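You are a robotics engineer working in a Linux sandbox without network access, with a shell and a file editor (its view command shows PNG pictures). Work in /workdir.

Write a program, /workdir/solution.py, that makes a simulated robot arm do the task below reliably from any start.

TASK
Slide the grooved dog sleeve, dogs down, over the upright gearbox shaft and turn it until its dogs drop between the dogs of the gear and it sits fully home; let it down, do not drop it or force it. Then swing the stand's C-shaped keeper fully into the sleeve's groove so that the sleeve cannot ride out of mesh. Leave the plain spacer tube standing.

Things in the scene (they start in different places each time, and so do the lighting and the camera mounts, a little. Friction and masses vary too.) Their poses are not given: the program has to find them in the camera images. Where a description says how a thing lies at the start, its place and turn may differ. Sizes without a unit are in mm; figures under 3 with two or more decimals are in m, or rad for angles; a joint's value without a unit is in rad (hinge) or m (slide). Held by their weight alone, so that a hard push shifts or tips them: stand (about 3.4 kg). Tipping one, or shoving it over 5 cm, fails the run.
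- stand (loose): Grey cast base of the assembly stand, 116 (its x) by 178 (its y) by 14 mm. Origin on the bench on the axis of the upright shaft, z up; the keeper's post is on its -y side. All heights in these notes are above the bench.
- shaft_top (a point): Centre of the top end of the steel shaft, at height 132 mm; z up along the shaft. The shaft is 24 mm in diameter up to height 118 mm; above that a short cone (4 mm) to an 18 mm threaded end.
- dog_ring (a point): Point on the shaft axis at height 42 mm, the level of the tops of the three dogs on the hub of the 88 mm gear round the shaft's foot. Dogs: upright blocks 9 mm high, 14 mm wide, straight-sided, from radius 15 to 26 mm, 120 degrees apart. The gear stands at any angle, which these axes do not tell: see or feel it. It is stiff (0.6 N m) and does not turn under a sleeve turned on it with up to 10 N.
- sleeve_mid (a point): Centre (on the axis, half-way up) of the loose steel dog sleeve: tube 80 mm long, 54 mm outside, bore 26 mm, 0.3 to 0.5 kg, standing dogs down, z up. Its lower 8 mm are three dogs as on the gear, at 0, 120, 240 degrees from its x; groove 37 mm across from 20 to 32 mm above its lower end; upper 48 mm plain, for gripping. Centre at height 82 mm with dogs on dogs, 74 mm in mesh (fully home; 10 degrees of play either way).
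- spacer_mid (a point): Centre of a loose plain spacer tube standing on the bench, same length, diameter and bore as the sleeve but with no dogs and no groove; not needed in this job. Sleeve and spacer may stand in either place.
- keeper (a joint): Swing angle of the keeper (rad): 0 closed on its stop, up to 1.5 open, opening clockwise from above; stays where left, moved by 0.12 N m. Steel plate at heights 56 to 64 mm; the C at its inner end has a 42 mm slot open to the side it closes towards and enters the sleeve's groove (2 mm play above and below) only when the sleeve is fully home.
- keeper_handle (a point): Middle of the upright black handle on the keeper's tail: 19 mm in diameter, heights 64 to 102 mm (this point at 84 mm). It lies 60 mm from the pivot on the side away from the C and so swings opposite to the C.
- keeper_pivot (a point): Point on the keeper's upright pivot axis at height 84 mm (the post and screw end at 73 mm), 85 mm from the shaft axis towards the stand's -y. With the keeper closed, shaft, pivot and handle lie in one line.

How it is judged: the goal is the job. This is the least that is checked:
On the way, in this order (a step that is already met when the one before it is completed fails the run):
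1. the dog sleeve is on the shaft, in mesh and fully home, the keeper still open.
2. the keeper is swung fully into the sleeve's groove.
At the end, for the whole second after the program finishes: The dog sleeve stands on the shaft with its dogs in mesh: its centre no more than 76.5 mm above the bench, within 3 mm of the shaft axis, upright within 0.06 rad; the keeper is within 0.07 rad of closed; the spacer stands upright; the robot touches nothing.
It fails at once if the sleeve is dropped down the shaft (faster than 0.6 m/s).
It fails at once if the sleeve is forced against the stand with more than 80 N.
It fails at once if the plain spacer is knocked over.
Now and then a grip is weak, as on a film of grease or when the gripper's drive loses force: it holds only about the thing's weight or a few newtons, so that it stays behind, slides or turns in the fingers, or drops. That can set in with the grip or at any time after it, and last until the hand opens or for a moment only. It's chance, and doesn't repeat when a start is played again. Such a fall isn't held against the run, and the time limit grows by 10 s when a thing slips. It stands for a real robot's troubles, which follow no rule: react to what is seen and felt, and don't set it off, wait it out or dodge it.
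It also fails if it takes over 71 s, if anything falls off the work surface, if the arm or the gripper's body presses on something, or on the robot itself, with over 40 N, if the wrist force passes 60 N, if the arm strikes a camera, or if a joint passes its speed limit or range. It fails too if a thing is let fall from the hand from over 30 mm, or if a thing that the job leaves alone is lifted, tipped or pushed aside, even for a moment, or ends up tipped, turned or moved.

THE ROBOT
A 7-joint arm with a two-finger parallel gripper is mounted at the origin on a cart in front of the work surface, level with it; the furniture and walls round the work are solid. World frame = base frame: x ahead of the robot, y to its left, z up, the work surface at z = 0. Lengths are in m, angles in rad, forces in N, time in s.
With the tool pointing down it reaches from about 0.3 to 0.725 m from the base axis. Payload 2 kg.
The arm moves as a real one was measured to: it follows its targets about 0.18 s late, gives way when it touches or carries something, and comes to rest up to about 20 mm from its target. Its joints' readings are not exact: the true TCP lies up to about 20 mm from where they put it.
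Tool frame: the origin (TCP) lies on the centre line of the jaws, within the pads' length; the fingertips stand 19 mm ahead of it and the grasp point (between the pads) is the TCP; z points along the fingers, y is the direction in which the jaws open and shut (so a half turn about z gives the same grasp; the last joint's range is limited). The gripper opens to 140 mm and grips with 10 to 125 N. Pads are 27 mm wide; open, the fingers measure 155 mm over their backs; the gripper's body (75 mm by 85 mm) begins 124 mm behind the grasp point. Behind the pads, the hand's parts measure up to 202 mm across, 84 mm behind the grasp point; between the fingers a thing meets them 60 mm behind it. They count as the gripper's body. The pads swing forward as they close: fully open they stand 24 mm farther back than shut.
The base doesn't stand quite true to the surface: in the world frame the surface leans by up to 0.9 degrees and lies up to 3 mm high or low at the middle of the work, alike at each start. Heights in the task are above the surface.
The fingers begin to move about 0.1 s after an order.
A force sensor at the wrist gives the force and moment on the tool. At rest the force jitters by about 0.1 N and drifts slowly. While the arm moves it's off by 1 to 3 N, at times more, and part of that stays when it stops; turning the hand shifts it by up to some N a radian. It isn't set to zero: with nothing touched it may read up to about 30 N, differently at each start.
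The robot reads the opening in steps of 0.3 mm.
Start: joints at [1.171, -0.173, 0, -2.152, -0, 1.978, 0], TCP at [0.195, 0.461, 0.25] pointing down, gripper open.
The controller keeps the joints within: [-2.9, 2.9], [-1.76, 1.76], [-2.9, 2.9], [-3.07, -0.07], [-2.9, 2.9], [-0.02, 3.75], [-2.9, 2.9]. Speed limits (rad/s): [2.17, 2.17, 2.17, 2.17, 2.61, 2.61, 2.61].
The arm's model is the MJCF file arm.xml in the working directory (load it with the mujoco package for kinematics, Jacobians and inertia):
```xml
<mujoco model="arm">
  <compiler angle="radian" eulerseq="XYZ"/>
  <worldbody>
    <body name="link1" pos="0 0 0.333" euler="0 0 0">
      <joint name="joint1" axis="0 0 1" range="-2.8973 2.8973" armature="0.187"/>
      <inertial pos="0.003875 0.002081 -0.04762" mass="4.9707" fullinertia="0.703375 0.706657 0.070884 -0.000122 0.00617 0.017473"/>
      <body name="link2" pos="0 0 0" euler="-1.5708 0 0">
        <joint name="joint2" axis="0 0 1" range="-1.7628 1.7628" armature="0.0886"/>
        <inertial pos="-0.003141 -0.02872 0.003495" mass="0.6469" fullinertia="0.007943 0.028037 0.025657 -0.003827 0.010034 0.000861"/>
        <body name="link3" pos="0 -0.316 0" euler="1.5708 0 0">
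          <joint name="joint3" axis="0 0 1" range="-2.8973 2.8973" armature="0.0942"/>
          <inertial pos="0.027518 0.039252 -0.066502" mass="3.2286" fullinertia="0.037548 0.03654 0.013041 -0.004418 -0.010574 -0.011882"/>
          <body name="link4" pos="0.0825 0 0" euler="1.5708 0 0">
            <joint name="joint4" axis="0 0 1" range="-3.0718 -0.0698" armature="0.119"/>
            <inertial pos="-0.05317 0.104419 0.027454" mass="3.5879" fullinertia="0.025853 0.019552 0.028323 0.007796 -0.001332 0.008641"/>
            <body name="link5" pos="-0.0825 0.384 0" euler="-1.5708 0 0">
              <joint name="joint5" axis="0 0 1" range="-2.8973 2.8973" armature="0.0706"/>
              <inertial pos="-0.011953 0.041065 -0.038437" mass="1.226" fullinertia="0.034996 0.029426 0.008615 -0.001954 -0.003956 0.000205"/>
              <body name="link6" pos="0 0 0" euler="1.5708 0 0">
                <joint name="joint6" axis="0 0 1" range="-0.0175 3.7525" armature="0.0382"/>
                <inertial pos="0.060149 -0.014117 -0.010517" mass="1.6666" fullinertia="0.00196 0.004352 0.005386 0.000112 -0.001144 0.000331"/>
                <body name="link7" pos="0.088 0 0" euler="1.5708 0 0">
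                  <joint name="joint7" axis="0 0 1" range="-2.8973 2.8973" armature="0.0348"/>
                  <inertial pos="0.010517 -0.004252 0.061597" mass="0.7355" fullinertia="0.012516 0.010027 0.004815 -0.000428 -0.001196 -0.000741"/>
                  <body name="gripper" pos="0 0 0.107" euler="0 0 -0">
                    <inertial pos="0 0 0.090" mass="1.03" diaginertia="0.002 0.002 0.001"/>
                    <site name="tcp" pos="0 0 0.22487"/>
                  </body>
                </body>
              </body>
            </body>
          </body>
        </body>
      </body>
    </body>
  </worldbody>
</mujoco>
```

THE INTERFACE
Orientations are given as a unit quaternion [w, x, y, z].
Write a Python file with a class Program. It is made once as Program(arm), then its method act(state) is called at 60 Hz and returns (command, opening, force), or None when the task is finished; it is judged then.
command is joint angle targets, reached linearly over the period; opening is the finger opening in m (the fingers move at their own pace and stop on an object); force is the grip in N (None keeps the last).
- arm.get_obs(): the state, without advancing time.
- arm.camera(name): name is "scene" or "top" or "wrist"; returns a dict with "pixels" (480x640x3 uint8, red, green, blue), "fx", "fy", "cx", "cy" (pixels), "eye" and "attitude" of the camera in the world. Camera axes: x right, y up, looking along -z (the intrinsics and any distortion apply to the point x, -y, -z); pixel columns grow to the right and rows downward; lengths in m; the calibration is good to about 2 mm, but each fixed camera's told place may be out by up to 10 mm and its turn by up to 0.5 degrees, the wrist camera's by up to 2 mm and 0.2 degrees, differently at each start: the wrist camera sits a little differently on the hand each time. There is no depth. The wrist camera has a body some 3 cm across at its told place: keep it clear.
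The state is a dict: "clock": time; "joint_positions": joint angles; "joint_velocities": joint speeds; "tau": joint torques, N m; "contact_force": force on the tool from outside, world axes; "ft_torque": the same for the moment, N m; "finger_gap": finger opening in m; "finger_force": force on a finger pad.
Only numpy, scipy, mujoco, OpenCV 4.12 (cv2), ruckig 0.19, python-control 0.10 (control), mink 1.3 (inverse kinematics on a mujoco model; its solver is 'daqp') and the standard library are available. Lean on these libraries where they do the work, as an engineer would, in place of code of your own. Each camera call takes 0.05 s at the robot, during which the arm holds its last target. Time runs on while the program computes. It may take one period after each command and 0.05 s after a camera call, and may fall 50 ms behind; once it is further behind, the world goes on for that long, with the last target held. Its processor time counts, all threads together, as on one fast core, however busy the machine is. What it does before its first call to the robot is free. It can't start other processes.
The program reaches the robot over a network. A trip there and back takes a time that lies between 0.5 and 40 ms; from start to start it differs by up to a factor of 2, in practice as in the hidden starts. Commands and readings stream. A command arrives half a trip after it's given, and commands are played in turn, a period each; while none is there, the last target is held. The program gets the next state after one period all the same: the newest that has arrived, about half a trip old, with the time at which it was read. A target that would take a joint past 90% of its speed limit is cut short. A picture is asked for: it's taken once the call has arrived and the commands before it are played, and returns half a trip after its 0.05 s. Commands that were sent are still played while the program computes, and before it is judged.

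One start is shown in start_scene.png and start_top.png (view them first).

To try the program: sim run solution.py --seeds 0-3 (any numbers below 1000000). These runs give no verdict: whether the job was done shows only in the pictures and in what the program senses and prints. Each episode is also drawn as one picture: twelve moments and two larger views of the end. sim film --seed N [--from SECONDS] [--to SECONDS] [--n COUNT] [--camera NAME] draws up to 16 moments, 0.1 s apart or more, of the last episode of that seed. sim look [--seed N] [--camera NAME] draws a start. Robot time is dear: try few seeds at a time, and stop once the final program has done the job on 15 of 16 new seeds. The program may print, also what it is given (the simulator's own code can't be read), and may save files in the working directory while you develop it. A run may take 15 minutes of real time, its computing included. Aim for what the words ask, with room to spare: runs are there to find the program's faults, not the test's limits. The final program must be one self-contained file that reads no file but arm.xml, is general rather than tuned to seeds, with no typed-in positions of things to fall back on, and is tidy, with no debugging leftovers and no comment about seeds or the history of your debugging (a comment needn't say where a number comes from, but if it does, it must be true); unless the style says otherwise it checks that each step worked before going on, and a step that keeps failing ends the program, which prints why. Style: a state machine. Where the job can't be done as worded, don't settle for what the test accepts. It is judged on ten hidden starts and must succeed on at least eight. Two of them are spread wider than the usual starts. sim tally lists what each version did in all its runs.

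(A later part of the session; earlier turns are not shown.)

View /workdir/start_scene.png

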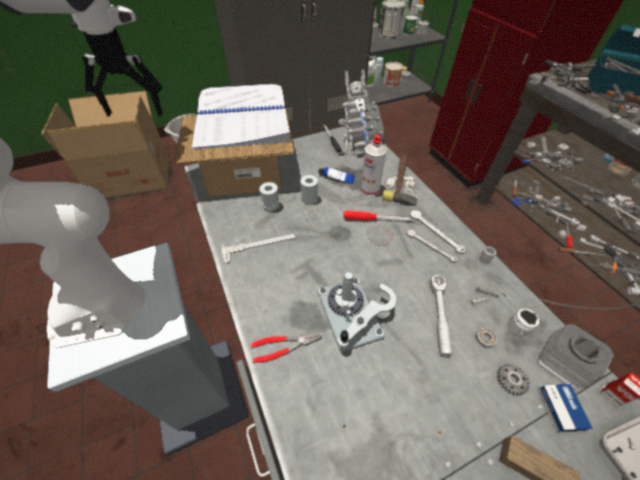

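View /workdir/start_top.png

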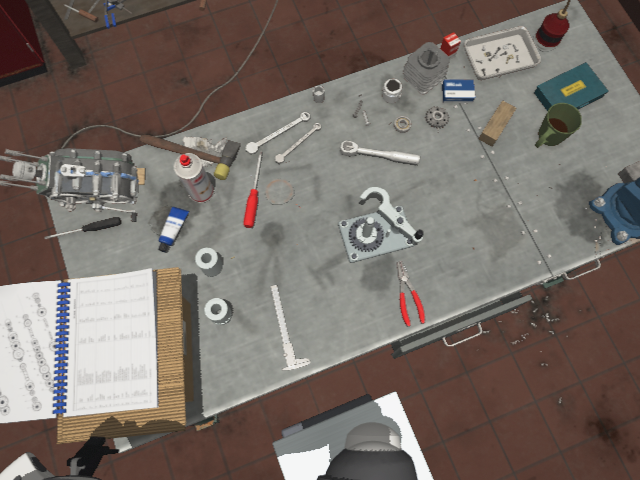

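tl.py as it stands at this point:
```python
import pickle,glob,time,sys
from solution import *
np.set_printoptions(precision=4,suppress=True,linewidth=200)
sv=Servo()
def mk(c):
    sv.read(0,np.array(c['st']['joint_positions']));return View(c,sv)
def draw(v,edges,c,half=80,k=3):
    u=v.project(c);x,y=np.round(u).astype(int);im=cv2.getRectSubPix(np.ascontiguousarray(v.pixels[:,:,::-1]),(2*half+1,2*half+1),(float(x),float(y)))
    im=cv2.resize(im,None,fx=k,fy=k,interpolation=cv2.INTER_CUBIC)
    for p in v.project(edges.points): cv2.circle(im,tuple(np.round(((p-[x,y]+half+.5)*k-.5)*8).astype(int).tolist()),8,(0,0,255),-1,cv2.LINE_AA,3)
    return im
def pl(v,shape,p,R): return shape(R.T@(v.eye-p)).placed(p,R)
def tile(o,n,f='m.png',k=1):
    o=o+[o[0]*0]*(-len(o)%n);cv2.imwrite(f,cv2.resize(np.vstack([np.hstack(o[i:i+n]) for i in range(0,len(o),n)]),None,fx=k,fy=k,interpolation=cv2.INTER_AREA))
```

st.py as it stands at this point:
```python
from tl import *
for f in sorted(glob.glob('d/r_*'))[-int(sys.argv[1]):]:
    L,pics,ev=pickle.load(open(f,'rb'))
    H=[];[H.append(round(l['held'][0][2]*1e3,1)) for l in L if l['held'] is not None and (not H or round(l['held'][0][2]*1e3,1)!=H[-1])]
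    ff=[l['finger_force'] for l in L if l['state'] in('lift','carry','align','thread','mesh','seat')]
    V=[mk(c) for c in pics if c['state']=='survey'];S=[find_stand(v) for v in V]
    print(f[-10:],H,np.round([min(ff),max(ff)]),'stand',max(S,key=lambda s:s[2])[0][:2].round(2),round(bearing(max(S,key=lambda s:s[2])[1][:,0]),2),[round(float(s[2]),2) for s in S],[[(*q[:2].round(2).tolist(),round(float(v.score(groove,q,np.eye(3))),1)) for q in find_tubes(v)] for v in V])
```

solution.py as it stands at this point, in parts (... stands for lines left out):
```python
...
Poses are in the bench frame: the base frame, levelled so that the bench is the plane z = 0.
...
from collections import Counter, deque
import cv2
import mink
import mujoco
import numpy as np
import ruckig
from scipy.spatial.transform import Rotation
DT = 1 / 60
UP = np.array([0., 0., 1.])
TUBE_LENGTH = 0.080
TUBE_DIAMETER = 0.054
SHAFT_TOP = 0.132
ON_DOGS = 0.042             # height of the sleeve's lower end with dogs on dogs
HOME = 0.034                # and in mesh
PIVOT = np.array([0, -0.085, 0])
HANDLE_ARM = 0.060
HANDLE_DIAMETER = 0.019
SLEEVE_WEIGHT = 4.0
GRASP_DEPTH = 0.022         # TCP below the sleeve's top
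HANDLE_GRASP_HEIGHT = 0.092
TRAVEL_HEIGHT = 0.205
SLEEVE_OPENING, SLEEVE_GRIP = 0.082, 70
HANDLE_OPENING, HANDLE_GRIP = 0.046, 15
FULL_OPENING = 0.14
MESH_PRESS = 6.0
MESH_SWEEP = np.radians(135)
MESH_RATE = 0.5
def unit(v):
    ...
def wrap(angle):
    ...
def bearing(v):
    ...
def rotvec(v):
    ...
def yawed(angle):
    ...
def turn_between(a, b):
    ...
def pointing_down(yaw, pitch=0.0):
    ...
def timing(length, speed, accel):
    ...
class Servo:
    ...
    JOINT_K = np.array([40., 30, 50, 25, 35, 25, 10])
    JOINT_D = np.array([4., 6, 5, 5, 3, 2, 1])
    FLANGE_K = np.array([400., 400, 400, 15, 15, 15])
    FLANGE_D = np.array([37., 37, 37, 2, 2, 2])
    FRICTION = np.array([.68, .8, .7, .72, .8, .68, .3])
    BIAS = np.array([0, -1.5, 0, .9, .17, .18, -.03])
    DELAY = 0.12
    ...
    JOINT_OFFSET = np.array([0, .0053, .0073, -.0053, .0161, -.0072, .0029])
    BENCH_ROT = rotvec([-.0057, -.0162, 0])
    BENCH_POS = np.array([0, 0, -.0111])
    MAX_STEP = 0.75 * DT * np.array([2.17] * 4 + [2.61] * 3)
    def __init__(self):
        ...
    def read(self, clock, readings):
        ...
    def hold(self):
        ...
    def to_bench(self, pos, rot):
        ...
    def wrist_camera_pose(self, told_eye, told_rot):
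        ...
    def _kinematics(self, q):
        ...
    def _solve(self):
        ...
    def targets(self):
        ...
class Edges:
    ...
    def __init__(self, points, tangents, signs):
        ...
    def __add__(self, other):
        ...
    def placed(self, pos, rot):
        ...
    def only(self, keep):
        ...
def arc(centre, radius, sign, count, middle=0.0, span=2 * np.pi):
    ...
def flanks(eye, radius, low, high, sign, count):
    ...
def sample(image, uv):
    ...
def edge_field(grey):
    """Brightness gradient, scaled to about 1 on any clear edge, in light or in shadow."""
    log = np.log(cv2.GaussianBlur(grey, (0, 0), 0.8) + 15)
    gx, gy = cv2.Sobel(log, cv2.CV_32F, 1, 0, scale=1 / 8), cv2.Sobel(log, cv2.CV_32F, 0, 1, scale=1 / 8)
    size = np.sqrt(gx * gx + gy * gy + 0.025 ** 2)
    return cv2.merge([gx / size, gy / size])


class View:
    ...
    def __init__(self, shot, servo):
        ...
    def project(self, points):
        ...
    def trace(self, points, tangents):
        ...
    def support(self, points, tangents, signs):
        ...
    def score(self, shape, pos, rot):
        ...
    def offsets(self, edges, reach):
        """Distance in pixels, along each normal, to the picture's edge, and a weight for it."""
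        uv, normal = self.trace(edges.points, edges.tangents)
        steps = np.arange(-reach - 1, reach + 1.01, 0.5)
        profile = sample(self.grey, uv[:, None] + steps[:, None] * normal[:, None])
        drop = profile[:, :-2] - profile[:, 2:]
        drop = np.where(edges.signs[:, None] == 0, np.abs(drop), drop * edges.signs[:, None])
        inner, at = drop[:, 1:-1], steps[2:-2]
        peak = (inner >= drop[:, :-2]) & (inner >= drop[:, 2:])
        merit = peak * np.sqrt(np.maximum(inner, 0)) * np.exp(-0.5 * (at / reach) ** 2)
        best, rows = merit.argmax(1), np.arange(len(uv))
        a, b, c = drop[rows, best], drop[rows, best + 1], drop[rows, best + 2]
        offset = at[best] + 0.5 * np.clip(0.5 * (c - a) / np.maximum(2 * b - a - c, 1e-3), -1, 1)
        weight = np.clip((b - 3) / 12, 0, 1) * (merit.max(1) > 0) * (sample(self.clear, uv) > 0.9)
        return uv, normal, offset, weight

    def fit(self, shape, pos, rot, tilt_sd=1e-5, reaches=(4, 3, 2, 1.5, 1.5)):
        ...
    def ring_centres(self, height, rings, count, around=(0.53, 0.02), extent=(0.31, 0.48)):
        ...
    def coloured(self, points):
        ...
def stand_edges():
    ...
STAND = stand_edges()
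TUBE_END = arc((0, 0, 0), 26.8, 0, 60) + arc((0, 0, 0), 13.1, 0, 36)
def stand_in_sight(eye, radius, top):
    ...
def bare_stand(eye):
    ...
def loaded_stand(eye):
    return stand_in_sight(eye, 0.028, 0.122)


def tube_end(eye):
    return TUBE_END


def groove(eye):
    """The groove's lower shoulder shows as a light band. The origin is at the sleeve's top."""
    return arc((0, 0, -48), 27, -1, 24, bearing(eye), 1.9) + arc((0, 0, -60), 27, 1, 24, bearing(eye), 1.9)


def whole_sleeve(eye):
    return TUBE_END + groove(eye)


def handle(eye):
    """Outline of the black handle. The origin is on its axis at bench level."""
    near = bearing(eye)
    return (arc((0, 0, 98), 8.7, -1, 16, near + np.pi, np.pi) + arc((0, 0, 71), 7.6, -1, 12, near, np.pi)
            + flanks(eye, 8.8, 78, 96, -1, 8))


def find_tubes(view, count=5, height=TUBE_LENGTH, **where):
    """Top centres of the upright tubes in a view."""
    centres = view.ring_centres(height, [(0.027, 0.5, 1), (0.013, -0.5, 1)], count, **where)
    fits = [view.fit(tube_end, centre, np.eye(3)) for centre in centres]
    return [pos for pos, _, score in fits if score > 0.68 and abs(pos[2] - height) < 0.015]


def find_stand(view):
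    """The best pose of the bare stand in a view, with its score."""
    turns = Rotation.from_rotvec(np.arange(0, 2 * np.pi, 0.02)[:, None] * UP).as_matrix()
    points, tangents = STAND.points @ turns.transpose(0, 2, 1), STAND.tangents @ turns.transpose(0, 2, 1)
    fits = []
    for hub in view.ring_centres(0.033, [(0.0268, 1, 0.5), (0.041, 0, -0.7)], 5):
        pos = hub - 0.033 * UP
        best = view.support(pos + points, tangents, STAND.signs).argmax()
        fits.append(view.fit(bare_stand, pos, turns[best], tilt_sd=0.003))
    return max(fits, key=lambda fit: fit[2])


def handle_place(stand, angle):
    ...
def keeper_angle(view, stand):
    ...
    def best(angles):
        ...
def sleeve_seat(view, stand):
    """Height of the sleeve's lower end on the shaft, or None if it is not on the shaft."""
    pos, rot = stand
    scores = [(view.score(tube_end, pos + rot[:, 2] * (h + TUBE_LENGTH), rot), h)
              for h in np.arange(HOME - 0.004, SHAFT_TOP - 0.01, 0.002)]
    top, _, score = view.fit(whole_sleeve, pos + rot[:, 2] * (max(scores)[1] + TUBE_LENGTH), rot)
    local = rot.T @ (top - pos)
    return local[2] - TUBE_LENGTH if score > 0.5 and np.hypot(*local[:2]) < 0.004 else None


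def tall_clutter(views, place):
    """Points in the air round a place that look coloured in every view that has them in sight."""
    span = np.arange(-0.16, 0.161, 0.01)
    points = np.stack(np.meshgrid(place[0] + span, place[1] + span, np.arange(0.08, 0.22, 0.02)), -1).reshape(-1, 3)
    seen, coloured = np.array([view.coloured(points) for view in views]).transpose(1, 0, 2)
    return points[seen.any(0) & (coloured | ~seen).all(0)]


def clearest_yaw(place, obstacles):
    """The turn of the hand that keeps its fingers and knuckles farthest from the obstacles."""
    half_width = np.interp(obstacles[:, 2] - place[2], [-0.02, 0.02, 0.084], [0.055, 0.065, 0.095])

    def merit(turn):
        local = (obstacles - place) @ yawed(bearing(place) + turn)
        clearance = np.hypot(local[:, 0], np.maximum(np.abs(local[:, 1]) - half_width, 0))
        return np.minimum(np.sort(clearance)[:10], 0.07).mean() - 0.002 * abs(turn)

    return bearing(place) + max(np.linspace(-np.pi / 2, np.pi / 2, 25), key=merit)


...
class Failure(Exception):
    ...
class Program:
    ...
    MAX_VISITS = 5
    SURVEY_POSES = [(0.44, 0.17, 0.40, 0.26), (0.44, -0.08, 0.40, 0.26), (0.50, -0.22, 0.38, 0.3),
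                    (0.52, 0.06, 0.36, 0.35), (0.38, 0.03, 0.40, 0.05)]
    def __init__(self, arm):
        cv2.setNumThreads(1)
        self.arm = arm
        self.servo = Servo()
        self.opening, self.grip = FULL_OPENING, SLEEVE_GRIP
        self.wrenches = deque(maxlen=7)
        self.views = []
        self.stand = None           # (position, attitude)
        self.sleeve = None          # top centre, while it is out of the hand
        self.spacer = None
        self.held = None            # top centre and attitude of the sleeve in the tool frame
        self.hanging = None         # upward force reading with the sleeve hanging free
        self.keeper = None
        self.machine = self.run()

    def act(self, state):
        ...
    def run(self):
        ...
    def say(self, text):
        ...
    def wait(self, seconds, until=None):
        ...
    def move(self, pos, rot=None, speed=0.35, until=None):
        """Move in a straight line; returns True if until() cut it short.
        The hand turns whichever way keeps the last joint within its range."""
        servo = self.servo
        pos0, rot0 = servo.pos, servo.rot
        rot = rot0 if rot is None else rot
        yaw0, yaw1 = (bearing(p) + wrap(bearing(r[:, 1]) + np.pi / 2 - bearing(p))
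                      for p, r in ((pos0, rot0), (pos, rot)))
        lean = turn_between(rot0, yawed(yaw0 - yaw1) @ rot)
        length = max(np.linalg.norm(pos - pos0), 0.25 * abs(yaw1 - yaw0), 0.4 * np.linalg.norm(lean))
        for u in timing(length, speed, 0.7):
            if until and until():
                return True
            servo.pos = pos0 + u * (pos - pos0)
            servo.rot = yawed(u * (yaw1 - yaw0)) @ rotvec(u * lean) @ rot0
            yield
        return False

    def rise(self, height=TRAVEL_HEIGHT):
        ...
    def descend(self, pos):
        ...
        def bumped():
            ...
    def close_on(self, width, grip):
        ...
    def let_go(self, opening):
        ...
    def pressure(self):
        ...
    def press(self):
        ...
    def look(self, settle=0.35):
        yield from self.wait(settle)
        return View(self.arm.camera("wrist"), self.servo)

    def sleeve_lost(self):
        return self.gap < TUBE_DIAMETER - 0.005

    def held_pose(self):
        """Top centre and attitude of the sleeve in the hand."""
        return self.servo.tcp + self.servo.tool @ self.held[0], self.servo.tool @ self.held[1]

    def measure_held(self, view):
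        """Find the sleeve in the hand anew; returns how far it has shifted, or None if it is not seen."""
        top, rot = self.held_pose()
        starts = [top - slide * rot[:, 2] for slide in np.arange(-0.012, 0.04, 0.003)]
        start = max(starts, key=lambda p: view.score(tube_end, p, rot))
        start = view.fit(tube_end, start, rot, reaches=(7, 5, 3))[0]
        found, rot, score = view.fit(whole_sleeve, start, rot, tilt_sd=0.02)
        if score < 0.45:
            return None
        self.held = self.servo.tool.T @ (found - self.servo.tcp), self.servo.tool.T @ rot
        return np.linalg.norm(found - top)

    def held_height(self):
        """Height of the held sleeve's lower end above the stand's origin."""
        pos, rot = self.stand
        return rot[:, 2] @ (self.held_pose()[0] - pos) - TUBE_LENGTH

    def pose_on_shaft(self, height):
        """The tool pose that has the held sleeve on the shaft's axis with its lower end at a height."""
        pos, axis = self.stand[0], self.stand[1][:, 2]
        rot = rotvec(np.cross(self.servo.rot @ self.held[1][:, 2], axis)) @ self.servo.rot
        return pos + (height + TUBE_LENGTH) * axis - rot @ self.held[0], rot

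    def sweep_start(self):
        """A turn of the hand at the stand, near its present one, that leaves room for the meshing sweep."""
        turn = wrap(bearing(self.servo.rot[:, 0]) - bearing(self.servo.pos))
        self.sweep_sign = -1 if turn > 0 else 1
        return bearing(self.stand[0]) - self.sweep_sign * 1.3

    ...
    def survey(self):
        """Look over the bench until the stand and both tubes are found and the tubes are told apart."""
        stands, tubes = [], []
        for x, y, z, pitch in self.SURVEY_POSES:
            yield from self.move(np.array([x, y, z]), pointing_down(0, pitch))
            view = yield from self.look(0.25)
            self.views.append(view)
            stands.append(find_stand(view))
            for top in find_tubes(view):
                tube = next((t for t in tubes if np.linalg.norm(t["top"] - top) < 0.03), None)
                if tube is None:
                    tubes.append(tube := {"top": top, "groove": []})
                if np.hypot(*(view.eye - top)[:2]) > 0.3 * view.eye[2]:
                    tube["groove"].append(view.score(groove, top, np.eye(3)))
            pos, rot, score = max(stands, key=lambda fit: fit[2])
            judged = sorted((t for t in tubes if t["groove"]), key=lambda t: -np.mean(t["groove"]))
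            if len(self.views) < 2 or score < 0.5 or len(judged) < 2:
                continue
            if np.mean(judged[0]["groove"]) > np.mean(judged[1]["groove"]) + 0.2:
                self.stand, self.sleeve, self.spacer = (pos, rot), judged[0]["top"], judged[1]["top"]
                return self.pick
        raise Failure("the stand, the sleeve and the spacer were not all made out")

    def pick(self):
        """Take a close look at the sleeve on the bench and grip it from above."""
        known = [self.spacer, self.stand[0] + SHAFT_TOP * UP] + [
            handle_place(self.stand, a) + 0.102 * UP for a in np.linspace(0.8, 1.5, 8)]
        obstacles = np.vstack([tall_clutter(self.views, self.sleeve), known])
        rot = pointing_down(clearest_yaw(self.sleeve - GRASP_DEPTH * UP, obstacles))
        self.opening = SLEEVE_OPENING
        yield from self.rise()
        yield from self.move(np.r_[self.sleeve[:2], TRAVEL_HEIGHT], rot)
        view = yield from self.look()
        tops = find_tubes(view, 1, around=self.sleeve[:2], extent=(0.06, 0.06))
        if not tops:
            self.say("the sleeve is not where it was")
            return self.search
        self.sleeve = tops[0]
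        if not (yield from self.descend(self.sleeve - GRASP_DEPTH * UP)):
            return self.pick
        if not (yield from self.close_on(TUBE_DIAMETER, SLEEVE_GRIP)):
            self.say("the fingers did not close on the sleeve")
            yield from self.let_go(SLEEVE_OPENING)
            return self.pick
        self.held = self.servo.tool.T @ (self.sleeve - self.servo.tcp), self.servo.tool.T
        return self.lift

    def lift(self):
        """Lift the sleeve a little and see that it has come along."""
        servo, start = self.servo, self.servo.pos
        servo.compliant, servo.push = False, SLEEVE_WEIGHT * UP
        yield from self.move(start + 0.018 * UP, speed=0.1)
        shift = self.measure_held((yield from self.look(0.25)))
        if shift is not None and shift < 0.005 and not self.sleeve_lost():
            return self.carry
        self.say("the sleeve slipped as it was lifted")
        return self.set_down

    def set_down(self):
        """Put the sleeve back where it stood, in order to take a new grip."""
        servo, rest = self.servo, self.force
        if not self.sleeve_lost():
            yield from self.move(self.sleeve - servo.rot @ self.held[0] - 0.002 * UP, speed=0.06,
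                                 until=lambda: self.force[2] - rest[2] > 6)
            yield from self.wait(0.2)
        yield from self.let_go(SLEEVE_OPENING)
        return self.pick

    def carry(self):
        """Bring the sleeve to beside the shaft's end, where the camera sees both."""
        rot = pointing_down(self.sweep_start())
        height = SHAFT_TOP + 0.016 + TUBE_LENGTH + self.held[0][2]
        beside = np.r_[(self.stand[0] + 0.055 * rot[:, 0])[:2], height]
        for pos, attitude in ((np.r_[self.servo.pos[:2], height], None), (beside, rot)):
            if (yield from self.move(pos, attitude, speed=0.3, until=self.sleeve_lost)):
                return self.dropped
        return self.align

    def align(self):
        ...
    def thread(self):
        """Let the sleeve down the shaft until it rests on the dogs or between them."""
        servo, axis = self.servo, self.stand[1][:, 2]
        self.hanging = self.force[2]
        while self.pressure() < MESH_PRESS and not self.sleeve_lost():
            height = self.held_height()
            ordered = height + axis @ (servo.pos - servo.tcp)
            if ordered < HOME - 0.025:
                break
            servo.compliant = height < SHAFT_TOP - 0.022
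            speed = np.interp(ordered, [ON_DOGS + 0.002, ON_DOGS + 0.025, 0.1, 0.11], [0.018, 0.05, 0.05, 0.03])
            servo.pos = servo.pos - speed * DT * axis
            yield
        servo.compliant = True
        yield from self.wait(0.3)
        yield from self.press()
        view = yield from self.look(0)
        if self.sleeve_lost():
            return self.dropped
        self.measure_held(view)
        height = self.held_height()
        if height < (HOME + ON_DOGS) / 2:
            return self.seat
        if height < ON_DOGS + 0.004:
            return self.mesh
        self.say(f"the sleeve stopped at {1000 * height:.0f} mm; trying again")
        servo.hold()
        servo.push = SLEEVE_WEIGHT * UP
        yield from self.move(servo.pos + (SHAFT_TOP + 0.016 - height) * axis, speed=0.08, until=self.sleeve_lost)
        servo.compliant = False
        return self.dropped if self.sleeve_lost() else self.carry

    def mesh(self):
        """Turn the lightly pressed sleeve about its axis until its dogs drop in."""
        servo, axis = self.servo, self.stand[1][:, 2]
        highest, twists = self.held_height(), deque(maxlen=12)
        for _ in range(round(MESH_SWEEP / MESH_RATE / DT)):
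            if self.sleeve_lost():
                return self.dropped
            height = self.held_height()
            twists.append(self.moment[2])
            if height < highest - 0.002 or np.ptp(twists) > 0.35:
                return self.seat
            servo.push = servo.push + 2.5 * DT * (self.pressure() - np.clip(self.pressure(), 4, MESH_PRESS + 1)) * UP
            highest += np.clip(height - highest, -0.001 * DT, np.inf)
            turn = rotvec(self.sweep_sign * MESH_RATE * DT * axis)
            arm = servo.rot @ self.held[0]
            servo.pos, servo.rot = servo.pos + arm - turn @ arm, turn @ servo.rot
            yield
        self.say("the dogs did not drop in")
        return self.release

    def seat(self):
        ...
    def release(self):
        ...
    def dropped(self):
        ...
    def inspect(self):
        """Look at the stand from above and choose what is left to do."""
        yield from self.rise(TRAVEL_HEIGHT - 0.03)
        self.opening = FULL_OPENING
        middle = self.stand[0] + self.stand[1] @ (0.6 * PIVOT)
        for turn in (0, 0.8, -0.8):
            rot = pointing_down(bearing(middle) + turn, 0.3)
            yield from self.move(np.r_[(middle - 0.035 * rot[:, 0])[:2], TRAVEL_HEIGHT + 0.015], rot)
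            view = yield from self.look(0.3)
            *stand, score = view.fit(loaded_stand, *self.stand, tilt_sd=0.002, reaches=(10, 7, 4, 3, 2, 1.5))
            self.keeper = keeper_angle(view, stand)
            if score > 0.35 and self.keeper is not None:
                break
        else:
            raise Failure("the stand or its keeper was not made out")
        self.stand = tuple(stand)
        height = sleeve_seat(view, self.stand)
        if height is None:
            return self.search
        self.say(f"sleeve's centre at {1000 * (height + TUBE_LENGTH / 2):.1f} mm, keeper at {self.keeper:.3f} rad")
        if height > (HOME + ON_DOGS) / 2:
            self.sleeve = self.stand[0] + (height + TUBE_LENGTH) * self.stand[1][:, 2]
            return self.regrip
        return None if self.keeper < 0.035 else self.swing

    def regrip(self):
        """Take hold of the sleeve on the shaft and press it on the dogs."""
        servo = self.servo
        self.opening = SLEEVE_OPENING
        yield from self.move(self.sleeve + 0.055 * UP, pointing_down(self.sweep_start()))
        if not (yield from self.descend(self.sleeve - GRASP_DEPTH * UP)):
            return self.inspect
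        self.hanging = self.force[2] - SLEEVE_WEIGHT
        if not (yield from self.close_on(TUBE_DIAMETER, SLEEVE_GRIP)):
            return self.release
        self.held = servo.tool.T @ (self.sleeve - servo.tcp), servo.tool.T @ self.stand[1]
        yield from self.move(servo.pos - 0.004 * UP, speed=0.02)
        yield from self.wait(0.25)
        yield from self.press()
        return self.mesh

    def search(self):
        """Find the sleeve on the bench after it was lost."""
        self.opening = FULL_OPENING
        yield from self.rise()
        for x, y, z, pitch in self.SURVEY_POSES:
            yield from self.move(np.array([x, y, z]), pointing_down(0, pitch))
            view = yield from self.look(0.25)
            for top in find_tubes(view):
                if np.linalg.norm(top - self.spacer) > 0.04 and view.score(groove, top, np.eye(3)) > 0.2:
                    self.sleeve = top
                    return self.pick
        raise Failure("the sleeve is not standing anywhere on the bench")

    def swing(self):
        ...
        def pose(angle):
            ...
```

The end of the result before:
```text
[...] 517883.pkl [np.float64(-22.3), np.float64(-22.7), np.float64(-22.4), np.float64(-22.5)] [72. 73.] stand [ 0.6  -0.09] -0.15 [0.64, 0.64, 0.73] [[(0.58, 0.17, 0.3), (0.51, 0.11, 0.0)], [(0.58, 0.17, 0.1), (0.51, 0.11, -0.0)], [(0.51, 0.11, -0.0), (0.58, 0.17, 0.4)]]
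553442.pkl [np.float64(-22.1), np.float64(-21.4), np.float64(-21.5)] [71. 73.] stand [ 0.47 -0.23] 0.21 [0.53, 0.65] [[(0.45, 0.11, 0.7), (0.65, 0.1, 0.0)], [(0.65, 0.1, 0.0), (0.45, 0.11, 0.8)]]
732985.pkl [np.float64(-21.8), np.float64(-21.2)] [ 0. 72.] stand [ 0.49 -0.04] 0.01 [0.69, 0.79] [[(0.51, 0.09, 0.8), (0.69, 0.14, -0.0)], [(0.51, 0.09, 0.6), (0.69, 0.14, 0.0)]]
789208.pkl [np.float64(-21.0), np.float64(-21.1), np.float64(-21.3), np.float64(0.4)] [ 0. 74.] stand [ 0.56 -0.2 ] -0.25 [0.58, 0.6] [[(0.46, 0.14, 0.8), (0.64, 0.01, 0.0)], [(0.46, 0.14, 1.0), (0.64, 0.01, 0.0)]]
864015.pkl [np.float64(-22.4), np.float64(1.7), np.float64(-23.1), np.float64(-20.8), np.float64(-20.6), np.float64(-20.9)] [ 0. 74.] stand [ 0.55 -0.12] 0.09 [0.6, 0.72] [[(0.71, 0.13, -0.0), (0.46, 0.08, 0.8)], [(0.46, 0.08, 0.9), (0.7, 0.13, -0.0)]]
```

```bash
cd /workdir; cat > t7.py <<'E'
from tl import *
o=[]
for f in glob.glob('d/r_*286982.pkl')+glob.glob('d/r_*517883.pkl'):
    L,pics,ev=pickle.load(open(f,'rb'))
    for c in pics:
        if c['state']=='survey':
            v=mk(c)
            for q in find_tubes(v):
                if v.score(groove,q,np.eye(3))>.08:o.append(draw(v,groove(v.eye-q).only(slice(0,48,6)).placed(q,np.eye(3)),q-.04*UP,45,5))
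        if c['state'] in('lift','align','pick'):
            v=mk(c);q=sv.tcp+sv.tool@[0,0,.12 if c['state']=='pick' else 0];o.append(cv2.resize(draw(v,arc((0,0,0),1,0,1),q,90,3),(455,455)))
tile(o,4)
E
python3 t7.py; cat > mg.py <<'E'
from tl import *
for f in sorted(glob.glob('d/r_*'))[-int(sys.argv[1]):]:
    L,pics,ev=pickle.load(open(f,'rb'));s=f[-10:-4]
    for c in pics:
        v=mk(c);st=c['state']
        if st=='pick':
            q=v.ring_centres(.08,[(.027,.5,1),(.013,-.5,1)],1,around=sv.tcp[:2],extent=(.06,.06))[0];s+=f' pick {v.fit(tube_end,q,np.eye(3))[2]:.2f}'
        if st in('lift','align','thread'):
            p,R,sc=v.fit(whole_sleeve,sv.tcp+sv.tool@c['held'][0],sv.tool@c['held'][1],tilt_sd=.02);s+=f' {st} {sc:.2f}/{v.score(tube_end,p,R):.2f}/{np.hypot(*R[:2,2]):.3f}'
        if st=='align':s+=f" S{v.fit(bare_stand,*c['stand'],tilt_sd=.003,reaches=(8,6,4,3,2,1.5))[2]:.2f}"
        if st=='inspect':
            p,R,sc=v.fit(loaded_stand,*c['stand'],tilt_sd=.002,reaches=(10,7,4,3,2,1.5));k=keeper_angle(v,(p,R));h=sleeve_seat(v,(p,R))
            s+=f' | S{sc:.2f} K{v.score(handle,handle_place((p,R),k or 0),R):.2f} T{v.fit(whole_sleeve,p+R[:,2]*((h or 0)+.08),R)[2]:.2f}'
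    print(s)
E
python3 mg.py 18
```

View /workdir/m.png

```text
191984 pick 0.85 lift 0.73/0.76/0.007 align 0.75/0.82/0.003 S0.72 thread 0.74/0.77/0.005 | S0.55 K0.97 T0.68 | S0.69 K0.97 T0.65
286573 pick 0.85 lift 0.93/0.91/0.005 align 0.95/0.96/0.005 S0.73 thread 0.86/0.81/0.002 | S0.45 K0.98 T0.83 | S0.63 K0.96 T0.82
286771 pick 0.88 lift 0.90/0.90/0.003 align 0.90/0.93/0.004 S0.66 thread 0.87/0.86/0.002 | S0.60 K0.97 T0.78 | S0.71 K0.97 T0.77
286879 pick 0.85 lift 0.90/0.92/0.003 align 0.95/0.95/0.008 S0.63 thread 0.91/0.88/0.004 | S0.57 K0.97 T0.80 | S0.64 K0.95 T0.76
286982 pick 0.83 lift 0.74/0.77/0.004 align 0.72/0.73/0.006 S0.70 thread 0.70/0.71/0.004 | S0.54 K0.97 T0.57 | S0.64 K0.96 T0.57
342111 pick 0.83 lift 0.96/0.97/0.002 align 0.96/0.96/0.003 S0.64 thread 0.90/0.85/0.001 | S0.53 K0.97 T0.88 | S0.71 K0.96 T0.86
351477 pick 0.96 lift 0.93/0.90/0.002 align 0.84/0.77/0.006 S0.80 thread 0.83/0.74/0.004 | S0.50 K0.97 T0.89 | S0.71 K0.96 T0.88
443309 pick 0.85 lift 0.83/0.81/0.005 align 0.84/0.84/0.007 S0.61 thread 0.76/0.69/0.005 | S0.60 K0.98 T0.71 | S0.68 K0.96 T0.70
443435 pick 0.92 lift 0.96/0.96/0.004 align 0.92/0.90/0.004 S0.77 thread 0.81/0.73/0.002 | S0.52 K0.96 T0.86 | S0.71 K0.95 T0.84
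443545 pick 0.83 lift 0.93/0.92/0.005 align 0.89/0.85/0.007 S0.72 thread 0.85/0.78/0.005 | S0.59 K0.97 T0.78 | S0.72 K0.96 T0.72
443590 pick 0.93 lift 0.92/0.94/0.003 align 0.90/0.89/0.005 S0.79 thread 0.91/0.89/0.004 | S0.60 K0.97 T0.80 | S0.56 K0.98 T0.76 | S0.72 K0.96 T0.75
514736 pick 0.97 lift 0.97/0.97/0.011 align 0.97/0.99/0.008 S0.82 thread 0.88/0.82/0.004 | S0.66 K0.96 T0.85 | S0.70 K0.96 T0.83
517206 pick 0.94 lift 0.93/0.90/0.007 align 0.91/0.88/0.005 S0.82 thread 0.83/0.75/0.003 | S0.64 K0.98 T0.89 | S0.69 K0.97 T0.88
517883 pick 0.87 lift 0.59/0.58/0.002 align 0.67/0.68/0.004 S0.60 thread 0.69/0.68/0.003 | S0.57 K0.97 T0.64 | S0.71 K0.96 T0.63
553442 pick 0.91 lift 0.91/0.92/0.004 align 0.93/0.92/0.005 S0.72 thread 0.92/0.90/0.002 | S0.57 K0.96 T0.66 | S0.72 K0.92 T0.58
732985 pick 0.87 lift 0.75/0.85/0.006 align 0.06/-0.01/0.015 S0.84 | S0.67 K0.97 T0.09
789208 pick 0.95 lift 0.94/0.92/0.005 align 0.96/0.97/0.009 S0.77 thread 0.16/0.12/0.060 | S0.51 K0.98 T0.87 | S0.68 K0.96 T0.86
864015 pick 0.92 lift 0.02/0.09/0.011 pick 0.92 lift 0.95/0.94/0.005 align 0.94/0.93/0.007 S0.80 thread 0.88/0.83/0.003 | S0.64 K0.97 T0.78 | S0.73 K0.96 T0.77
```

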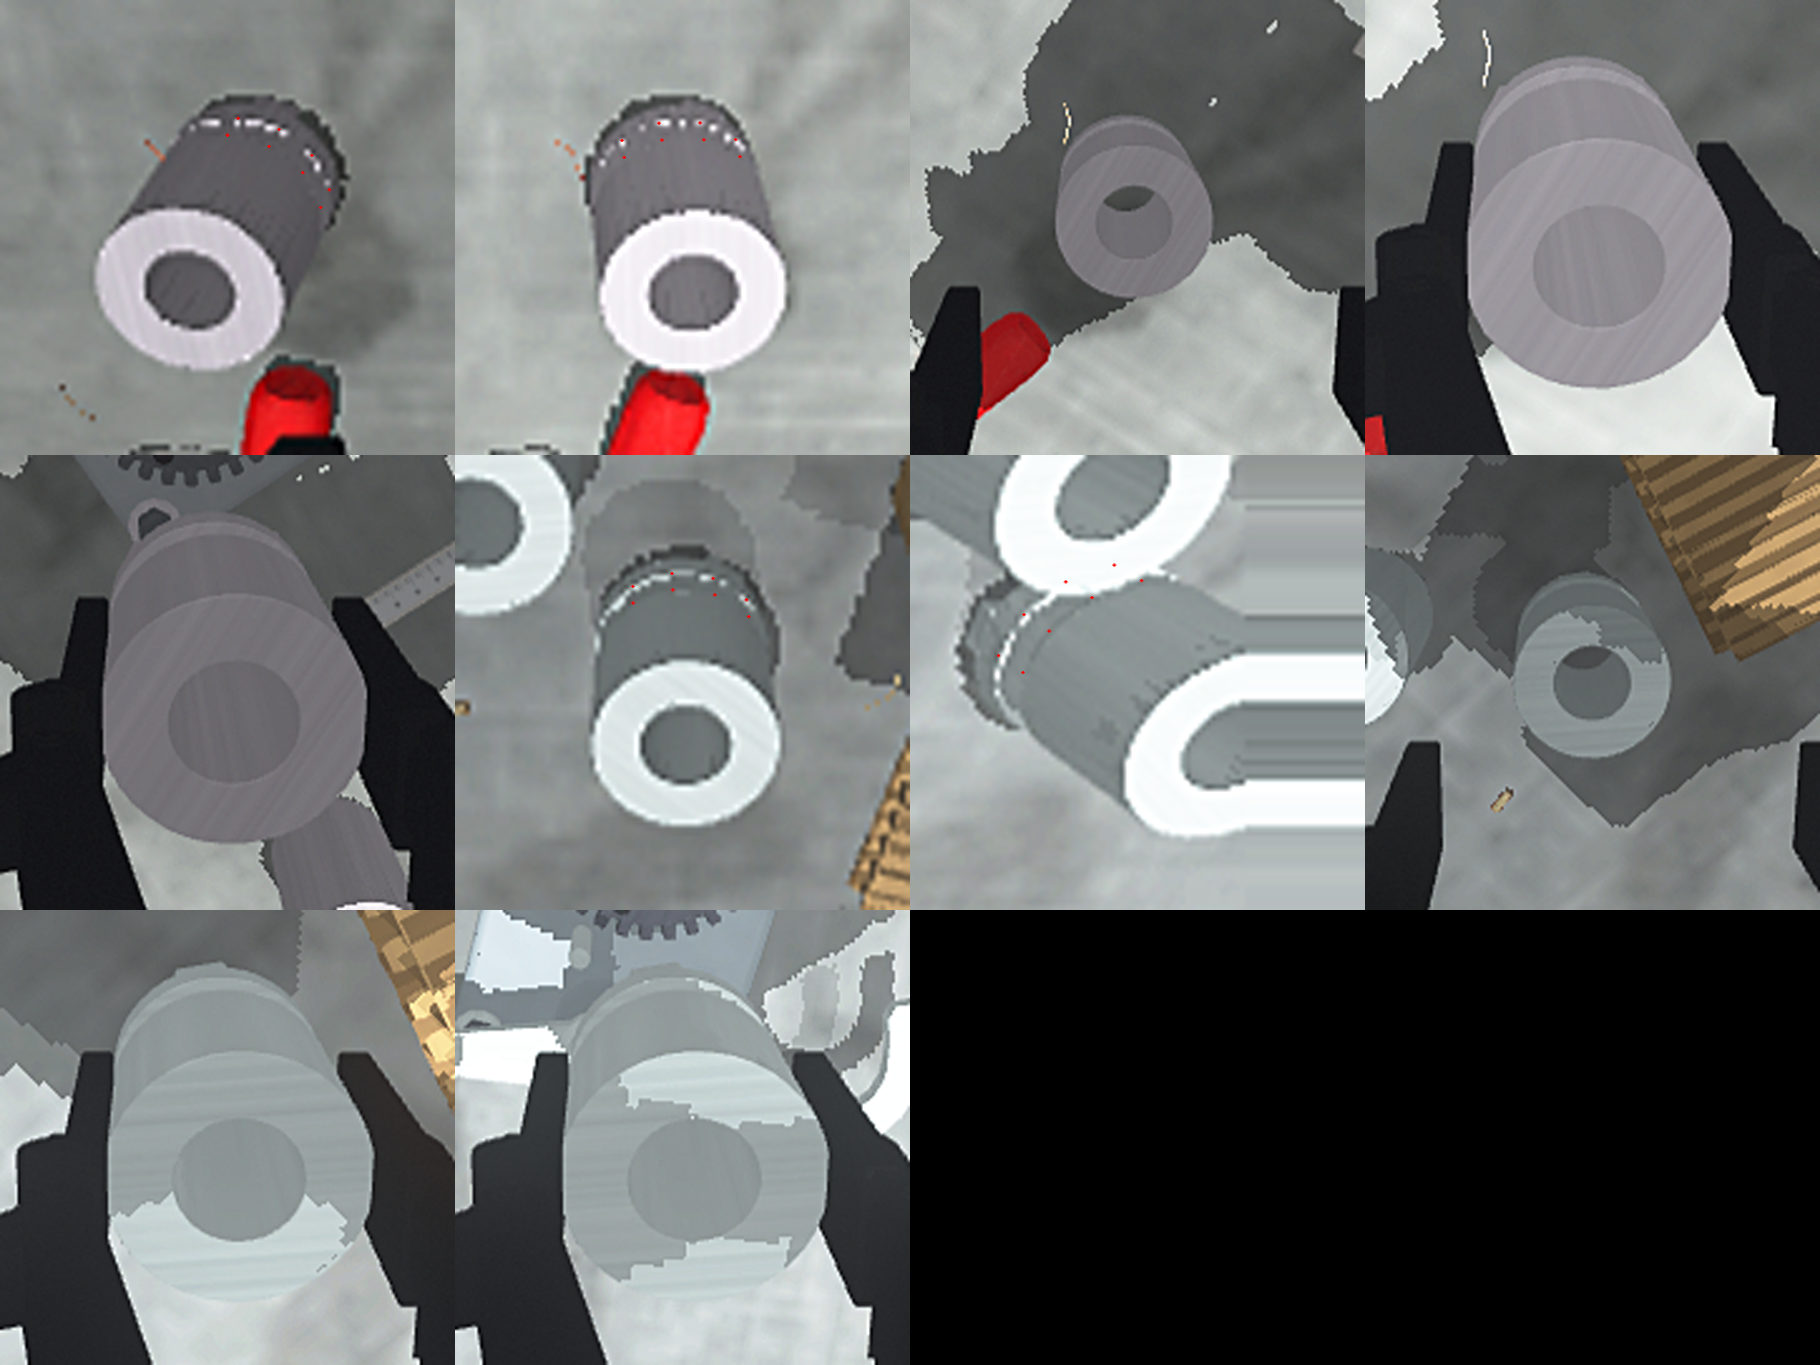

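```bash
cd /workdir; python3 - <<'E'
s=open('solution.py').read()
def rep(a,b):
    global s
    assert s.count(a)==1,a
    s=s.replace(a,b)
rep("0.025 ** 2","0.016 ** 2")
rep("np.clip((b - 3) / 12, 0, 1)","np.clip((b - 2) / 8, 0, 1)")
rep("        if score < 0.45:\n","        if score < 0.35:\n")
rep("if score > 0.5 and np.hypot","if score > 0.35 and np.hypot")
rep("if score > 0.35 and self.keeper","if score > 0.3 and self.keeper")
rep('''def groove(eye):''','''def groove(eye):''')
rep('''def handle(eye):''','''def handle(eye):''')
rep('''def find_stand(view):''','''def grooved(view, top):
    """Evidence, from 0 to about 1, that an upright tube has the groove; None from too steep a view.
    It counts the groove's edges and any banding of the wall at the groove's height."""
    eye = view.eye - top
    if np.hypot(*eye[:2]) < 0.3 * eye[2]:
        return None
    wall = np.stack([arc((0, 0, z), 27, 0, 15, bearing(eye), 1.7).points for z in np.arange(-66, -43.)], 1)
    uv = view.project(top + wall)
    if sample(view.clear, uv).mean() < 0.7:
        return None
    banding = np.median(np.ptp(np.log(sample(view.grey, uv) + 15), axis=1))
    return 0.5 * view.score(groove, top, np.eye(3)) + 0.5 * min(banding / 0.25, 1)


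def find_stand(view):''')
rep('''                if np.hypot(*(view.eye - top)[:2]) > 0.3 * view.eye[2]:
                    tube["groove"].append(view.score(groove, top, np.eye(3)))
''','''                if (evidence := grooved(view, top)) is not None:
                    tube["groove"].append(evidence)
''')
rep("view.score(groove, top, np.eye(3)) > 0.2:","(grooved(view, top) or 0) > 0.3:")
rep('''.mean() - 0.002 * abs(turn)

    return bearing(place) + max(np.linspace(-np.pi / 2, np.pi / 2, 25), key=merit)''','''.mean() - 0.002 * abs(turn - preferred)

    return bearing(place) + max(preferred + np.linspace(-np.pi / 2, np.pi / 2, 25), key=merit)''')
rep('''def clearest_yaw(place, obstacles):
    """The turn of the hand that keeps its fingers and knuckles farthest from the obstacles."""''','''def clearest_yaw(place, obstacles, preferred):
    """The yaw of the hand that keeps its fingers and knuckles farthest from the obstacles.
    preferred is a turn away from the place's bearing."""''')
rep('''        rot = pointing_down(clearest_yaw(self.sleeve - GRASP_DEPTH * UP, obstacles))
''','''        # The sleeve will pause on this side of the shaft, so that its way there does not cross the stand.
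        self.side = 1 if bearing(self.sleeve) > bearing(self.stand[0]) else -1
        rot = pointing_down(clearest_yaw(self.sleeve - GRASP_DEPTH * UP, obstacles, 0.6 * self.side))
''')
rep('''        """A turn of the hand at the stand, near its present one, that leaves room for the meshing sweep."""
        turn = wrap(bearing(self.servo.rot[:, 0]) - bearing(self.servo.pos))
        self.sweep_sign = -1 if turn > 0 else 1
        return bearing(self.stand[0]) - self.sweep_sign * 1.3
''','''        """The hand's attitude at the stand that leaves the last joint room for the meshing sweep."""
        return pointing_down(bearing(self.stand[0]) + self.side * 1.3)
''')
rep("rot = pointing_down(self.sweep_start())","rot = self.sweep_start()")
rep("UP, pointing_down(self.sweep_start()))","UP, self.sweep_start())")
rep("rotvec(self.sweep_sign * MESH_RATE","rotvec(-self.side * MESH_RATE")
rep("        self.spacer = None\n","        self.spacer = None\n        self.side = 1               # 1 if the sleeve comes to the stand from the left, -1 from the right\n")
rep('''    def held_pose(self):''','''    def grip_failing(self):
        return self.sleeve_lost() or self.pad_force < 0.3 * SLEEVE_GRIP

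    def held_pose(self):''')
rep("shift < 0.005 and not self.sleeve_lost():","shift < 0.005 and not self.grip_failing():")
rep('''        for pos, attitude in ((np.r_[self.servo.pos[:2], height], None), (beside, rot)):
            if (yield from self.move(pos, attitude, speed=0.3, until=self.sleeve_lost)):
                return self.dropped
        return self.align
''','''        yield from self.move(beside, rot, speed=0.3, until=self.sleeve_lost)
        return self.dropped if self.sleeve_lost() else self.align
''')
rep('''        if shift is not None and shift < 0.005 and not self.grip_failing():
            return self.carry
        self.say("the sleeve slipped as it was lifted")
        return self.set_down
''','''        if shift is not None and shift < 0.005:
            yield from self.move(np.r_[start[:2], self.carry_height()], speed=0.3, until=self.grip_failing)
            if not self.grip_failing():
                return self.carry
        self.say("the grip failed as the sleeve was lifted")
        return self.set_down
''')
rep('''"""Lift the sleeve a little and see that it has come along."""''','''"""Lift the sleeve a little, see that it has come along, and lift it on."""''')
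rep('''        height = SHAFT_TOP + 0.016 + TUBE_LENGTH + self.held[0][2]
        beside = np.r_[(self.stand[0] + 0.055 * rot[:, 0])[:2], height]''','''        beside = np.r_[(self.stand[0] + 0.055 * rot[:, 0])[:2], self.carry_height()]''')
rep('''    def pose_on_shaft(''','''    def carry_height(self):
        """Height of the TCP at which the held sleeve clears the shaft."""
        return SHAFT_TOP + 0.016 + TUBE_LENGTH + self.held[0][2]

    def pose_on_shaft(''')
rep('''        servo, rest = self.servo, self.force
        if not self.sleeve_lost():
            yield from self.move(self.sleeve - servo.rot @ self.held[0] - 0.002 * UP, speed=0.06,
                                 until=lambda: self.force[2] - rest[2] > 6)
            yield from self.wait(0.2)
''','''        servo = self.servo
        yield from self.wait(0.15)
        place, rest = self.sleeve - servo.rot @ self.held[0], self.force

        def ended():
            return self.sleeve_lost() or (servo.tcp[2] < place[2] + 0.03 and self.force[2] - rest[2] > 8)

        yield from self.move(place - 0.002 * UP, speed=0.12, until=ended)
        yield from self.wait(0.3)
''')
rep('''            if ordered < HOME - 0.025:
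                break
''','''            if height < HOME - 0.004 or ordered < HOME - 0.025:
                self.say("the hand slid down the sleeve")
                return self.release
''')
rep('''        yield from self.move(servo.pos + (SHAFT_TOP + 0.016 - height) * axis, speed=0.08, until=self.sleeve_lost)
''','''        yield from self.move(servo.pos + (self.carry_height() - servo.pos[2]) * axis, speed=0.08,
                             until=self.sleeve_lost)
''')
open('solution.py','w').write(s)
E
python3 mg.py 18; sed -i 's/round(float(v.score(groove,q,np.eye(3))),1)/round(float(grooved(v,q) or -9),2)/; s/print(f\[-10:\],H,np.round(\[min(ff),max(ff)\]),/print(f[-10:],/' st.py; python3 st.py 18
```

```text
191984 pick 0.89 lift 0.83/0.84/0.007 align 0.85/0.90/0.003 S0.75 thread 0.85/0.85/0.005 | S0.56 K0.97 T0.75 | S0.71 K0.97 T0.71
286573 pick 0.87 lift 0.94/0.93/0.005 align 0.97/0.97/0.005 S0.75 thread 0.90/0.86/0.002 | S0.46 K0.98 T0.86 | S0.64 K0.97 T0.85
286771 pick 0.92 lift 0.95/0.94/0.003 align 0.94/0.96/0.004 S0.68 thread 0.91/0.89/0.002 | S0.62 K0.98 T0.84 | S0.73 K0.97 T0.82
286879 pick 0.87 lift 0.92/0.94/0.003 align 0.97/0.96/0.008 S0.64 thread 0.92/0.89/0.004 | S0.59 K0.97 T0.83 | S0.66 K0.96 T0.78
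286982 pick 0.90 lift 0.86/0.87/0.004 align 0.84/0.84/0.006 S0.73 thread 0.81/0.80/0.004 | S0.56 K0.97 T0.64 | S0.65 K0.97 T0.63
342111 pick 0.86 lift 0.97/0.98/0.002 align 0.97/0.97/0.003 S0.64 thread 0.91/0.86/0.001 | S0.54 K0.97 T0.89 | S0.72 K0.97 T0.87
351477 pick 0.97 lift 0.94/0.92/0.002 align 0.87/0.80/0.006 S0.82 thread 0.86/0.79/0.004 | S0.51 K0.97 T0.90 | S0.72 K0.96 T0.89
443309 pick 0.89 lift 0.89/0.88/0.005 align 0.89/0.88/0.007 S0.62 thread 0.81/0.74/0.005 | S0.61 K0.98 T0.74 | S0.70 K0.97 T0.73
443435 pick 0.93 lift 0.98/0.98/0.004 align 0.94/0.93/0.004 S0.78 thread 0.83/0.76/0.002 | S0.53 K0.97 T0.88 | S0.72 K0.96 T0.86
443545 pick 0.85 lift 0.95/0.95/0.005 align 0.91/0.87/0.007 S0.73 thread 0.87/0.81/0.005 | S0.60 K0.97 T0.82 | S0.73 K0.96 T0.76
443590 pick 0.94 lift 0.95/0.96/0.003 align 0.92/0.92/0.005 S0.80 thread 0.93/0.91/0.004 | S0.62 K0.97 T0.86 | S0.58 K0.98 T0.81 | S0.74 K0.97 T0.80
514736 pick 0.98 lift 0.98/0.98/0.011 align 0.98/0.99/0.008 S0.83 thread 0.89/0.83/0.004 | S0.67 K0.97 T0.88 | S0.71 K0.97 T0.86
517206 pick 0.96 lift 0.94/0.92/0.006 align 0.92/0.89/0.005 S0.84 thread 0.84/0.77/0.003 | S0.66 K0.98 T0.90 | S0.70 K0.97 T0.89
517883 pick 0.91 lift 0.72/0.69/0.002 align 0.78/0.77/0.004 S0.63 thread 0.77/0.75/0.003 | S0.58 K0.98 T0.69 | S0.73 K0.96 T0.67
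553442 pick 0.93 lift 0.95/0.96/0.004 align 0.94/0.93/0.005 S0.74 thread 0.94/0.92/0.002 | S0.58 K0.96 T0.72 | S0.74 K0.94 T0.63
732985 pick 0.92 lift 0.84/0.91/0.006 align 0.07/0.00/0.034 S0.86 | S0.69 K0.97 T0.04
789208 pick 0.96 lift 0.95/0.93/0.005 align 0.97/0.98/0.009 S0.78 thread 0.03/0.17/0.030 | S0.52 K0.98 T0.89 | S0.70 K0.96 T0.87
864015 pick 0.93 lift 0.04/0.07/0.013 pick 0.94 lift 0.96/0.96/0.005 align 0.96/0.95/0.007 S0.82 thread 0.90/0.85/0.003 | S0.66 K0.97 T0.81 | S0.74 K0.96 T0.79
191984.pkl stand [ 0.52 -0.16] -0.29 [0.65, 0.64] [[(0.53, 0.06, 0.84), (0.42, 0.2, -9.0)], [(0.42, 0.2, 0.02), (0.53, 0.06, 0.48)]]
286573.pkl stand [ 0.59 -0.14] -0.25 [0.23, 0.6] [[(0.53, 0.02, 0.03), (0.67, 0.17, 0.97)], [(0.53, 0.02, 0.02)]]
286771.pkl stand [ 0.67 -0.04] 0.27 [0.2, 0.64] [[(0.48, 0.02, 0.03), (0.59, 0.07, 0.73)], [(0.48, 0.02, 0.02), (0.59, 0.07, 0.75)]]
286879.pkl stand [ 0.44 -0.23] -0.25 [0.6, 0.69] [[(0.59, 0.13, 0.88), (0.49, 0.18, 0.03)], [(0.59, 0.13, 0.95), (0.49, 0.18, 0.03)]]
286982.pkl stand [ 0.42 -0.12] 0.05 [0.67, 0.72] [[(0.59, -0.04, 0.69), (0.48, 0.1, 0.07)], [(0.48, 0.1, 0.03), (0.59, -0.04, 0.65)]]
342111.pkl stand [ 0.46 -0.11] -0.13 [0.68, 0.66] [[(0.54, 0.0, 0.98), (0.71, 0.09, 0.05)], [(0.54, 0.0, 0.98), (0.71, 0.09, 0.04)]]
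351477.pkl stand [ 0.54 -0.13] -0.08 [0.65, 0.65] [[(0.55, 0.04, 0.98), (0.64, 0.15, 0.03)], [(0.55, 0.04, 0.98), (0.64, 0.15, 0.03)]]
443309.pkl stand [ 0.46 -0.21] -0.17 [0.23, 0.71] [[(0.58, 0.03, 0.85), (0.48, 0.15, 0.05)], [(0.58, 0.03, 0.81), (0.48, 0.15, 0.04)]]
443435.pkl stand [ 0.5  -0.04] 0.16 [0.7, 0.7] [[(0.47, 0.18, 0.95), (0.69, 0.04, 0.03)], [(0.47, 0.18, 0.98), (0.69, 0.04, 0.03)]]
443545.pkl stand [ 0.47 -0.18] 0.17 [0.66, 0.6] [[(0.65, 0.1, 0.03), (0.48, 0.06, 0.93)], [(0.48, 0.05, 0.96), (0.65, 0.1, 0.02)]]
443590.pkl stand [ 0.56 -0.12] -0.21 [0.61, 0.69] [[(0.59, 0.1, 0.9), (0.43, 0.17, -9.0)], [(0.59, 0.1, 0.84), (0.43, 0.17, 0.02)]]
514736.pkl stand [ 0.55 -0.2 ] -0.29 [0.65, 0.75] [[(0.6, 0.03, 0.03), (0.48, 0.15, 0.88)], [(0.48, 0.15, 0.97), (0.6, 0.03, 0.02)]]
517206.pkl stand [ 0.49 -0.18] -0.2 [0.64, 0.73] [[(0.54, -0.02, 0.04), (0.71, 0.07, 0.99)], [(0.54, -0.02, 0.02), (0.71, 0.07, 0.99)]]
517883.pkl stand [ 0.6  -0.09] -0.15 [0.65, 0.65, 0.75] [[(0.58, 0.17, 0.68), (0.51, 0.11, 0.03)], [(0.58, 0.17, 0.52), (0.51, 0.11, 0.02)], [(0.51, 0.11, 0.03), (0.58, 0.17, 0.71)]]
553442.pkl stand [ 0.47 -0.23] 0.21 [0.53, 0.67] [[(0.45, 0.11, -9.0), (0.65, 0.1, 0.03)], [(0.65, 0.1, 0.02), (0.45, 0.11, 0.81)]]
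732985.pkl stand [ 0.49 -0.04] 0.01 [0.7, 0.8] [[(0.51, 0.09, 0.91), (0.69, 0.14, 0.02)], [(0.51, 0.09, 0.57), (0.69, 0.14, 0.03)]]
789208.pkl stand [ 0.56 -0.2 ] -0.25 [0.59, 0.61] [[(0.46, 0.14, 0.92), (0.64, 0.01, 0.05)], [(0.46, 0.14, 0.99), (0.64, 0.01, 0.04)]]
864015.pkl stand [ 0.55 -0.12] 0.09 [0.61, 0.73] [[(0.71, 0.13, 0.03), (0.46, 0.08, 0.91)], [(0.46, 0.08, 0.95), (0.7, 0.13, 0.03)]]
```

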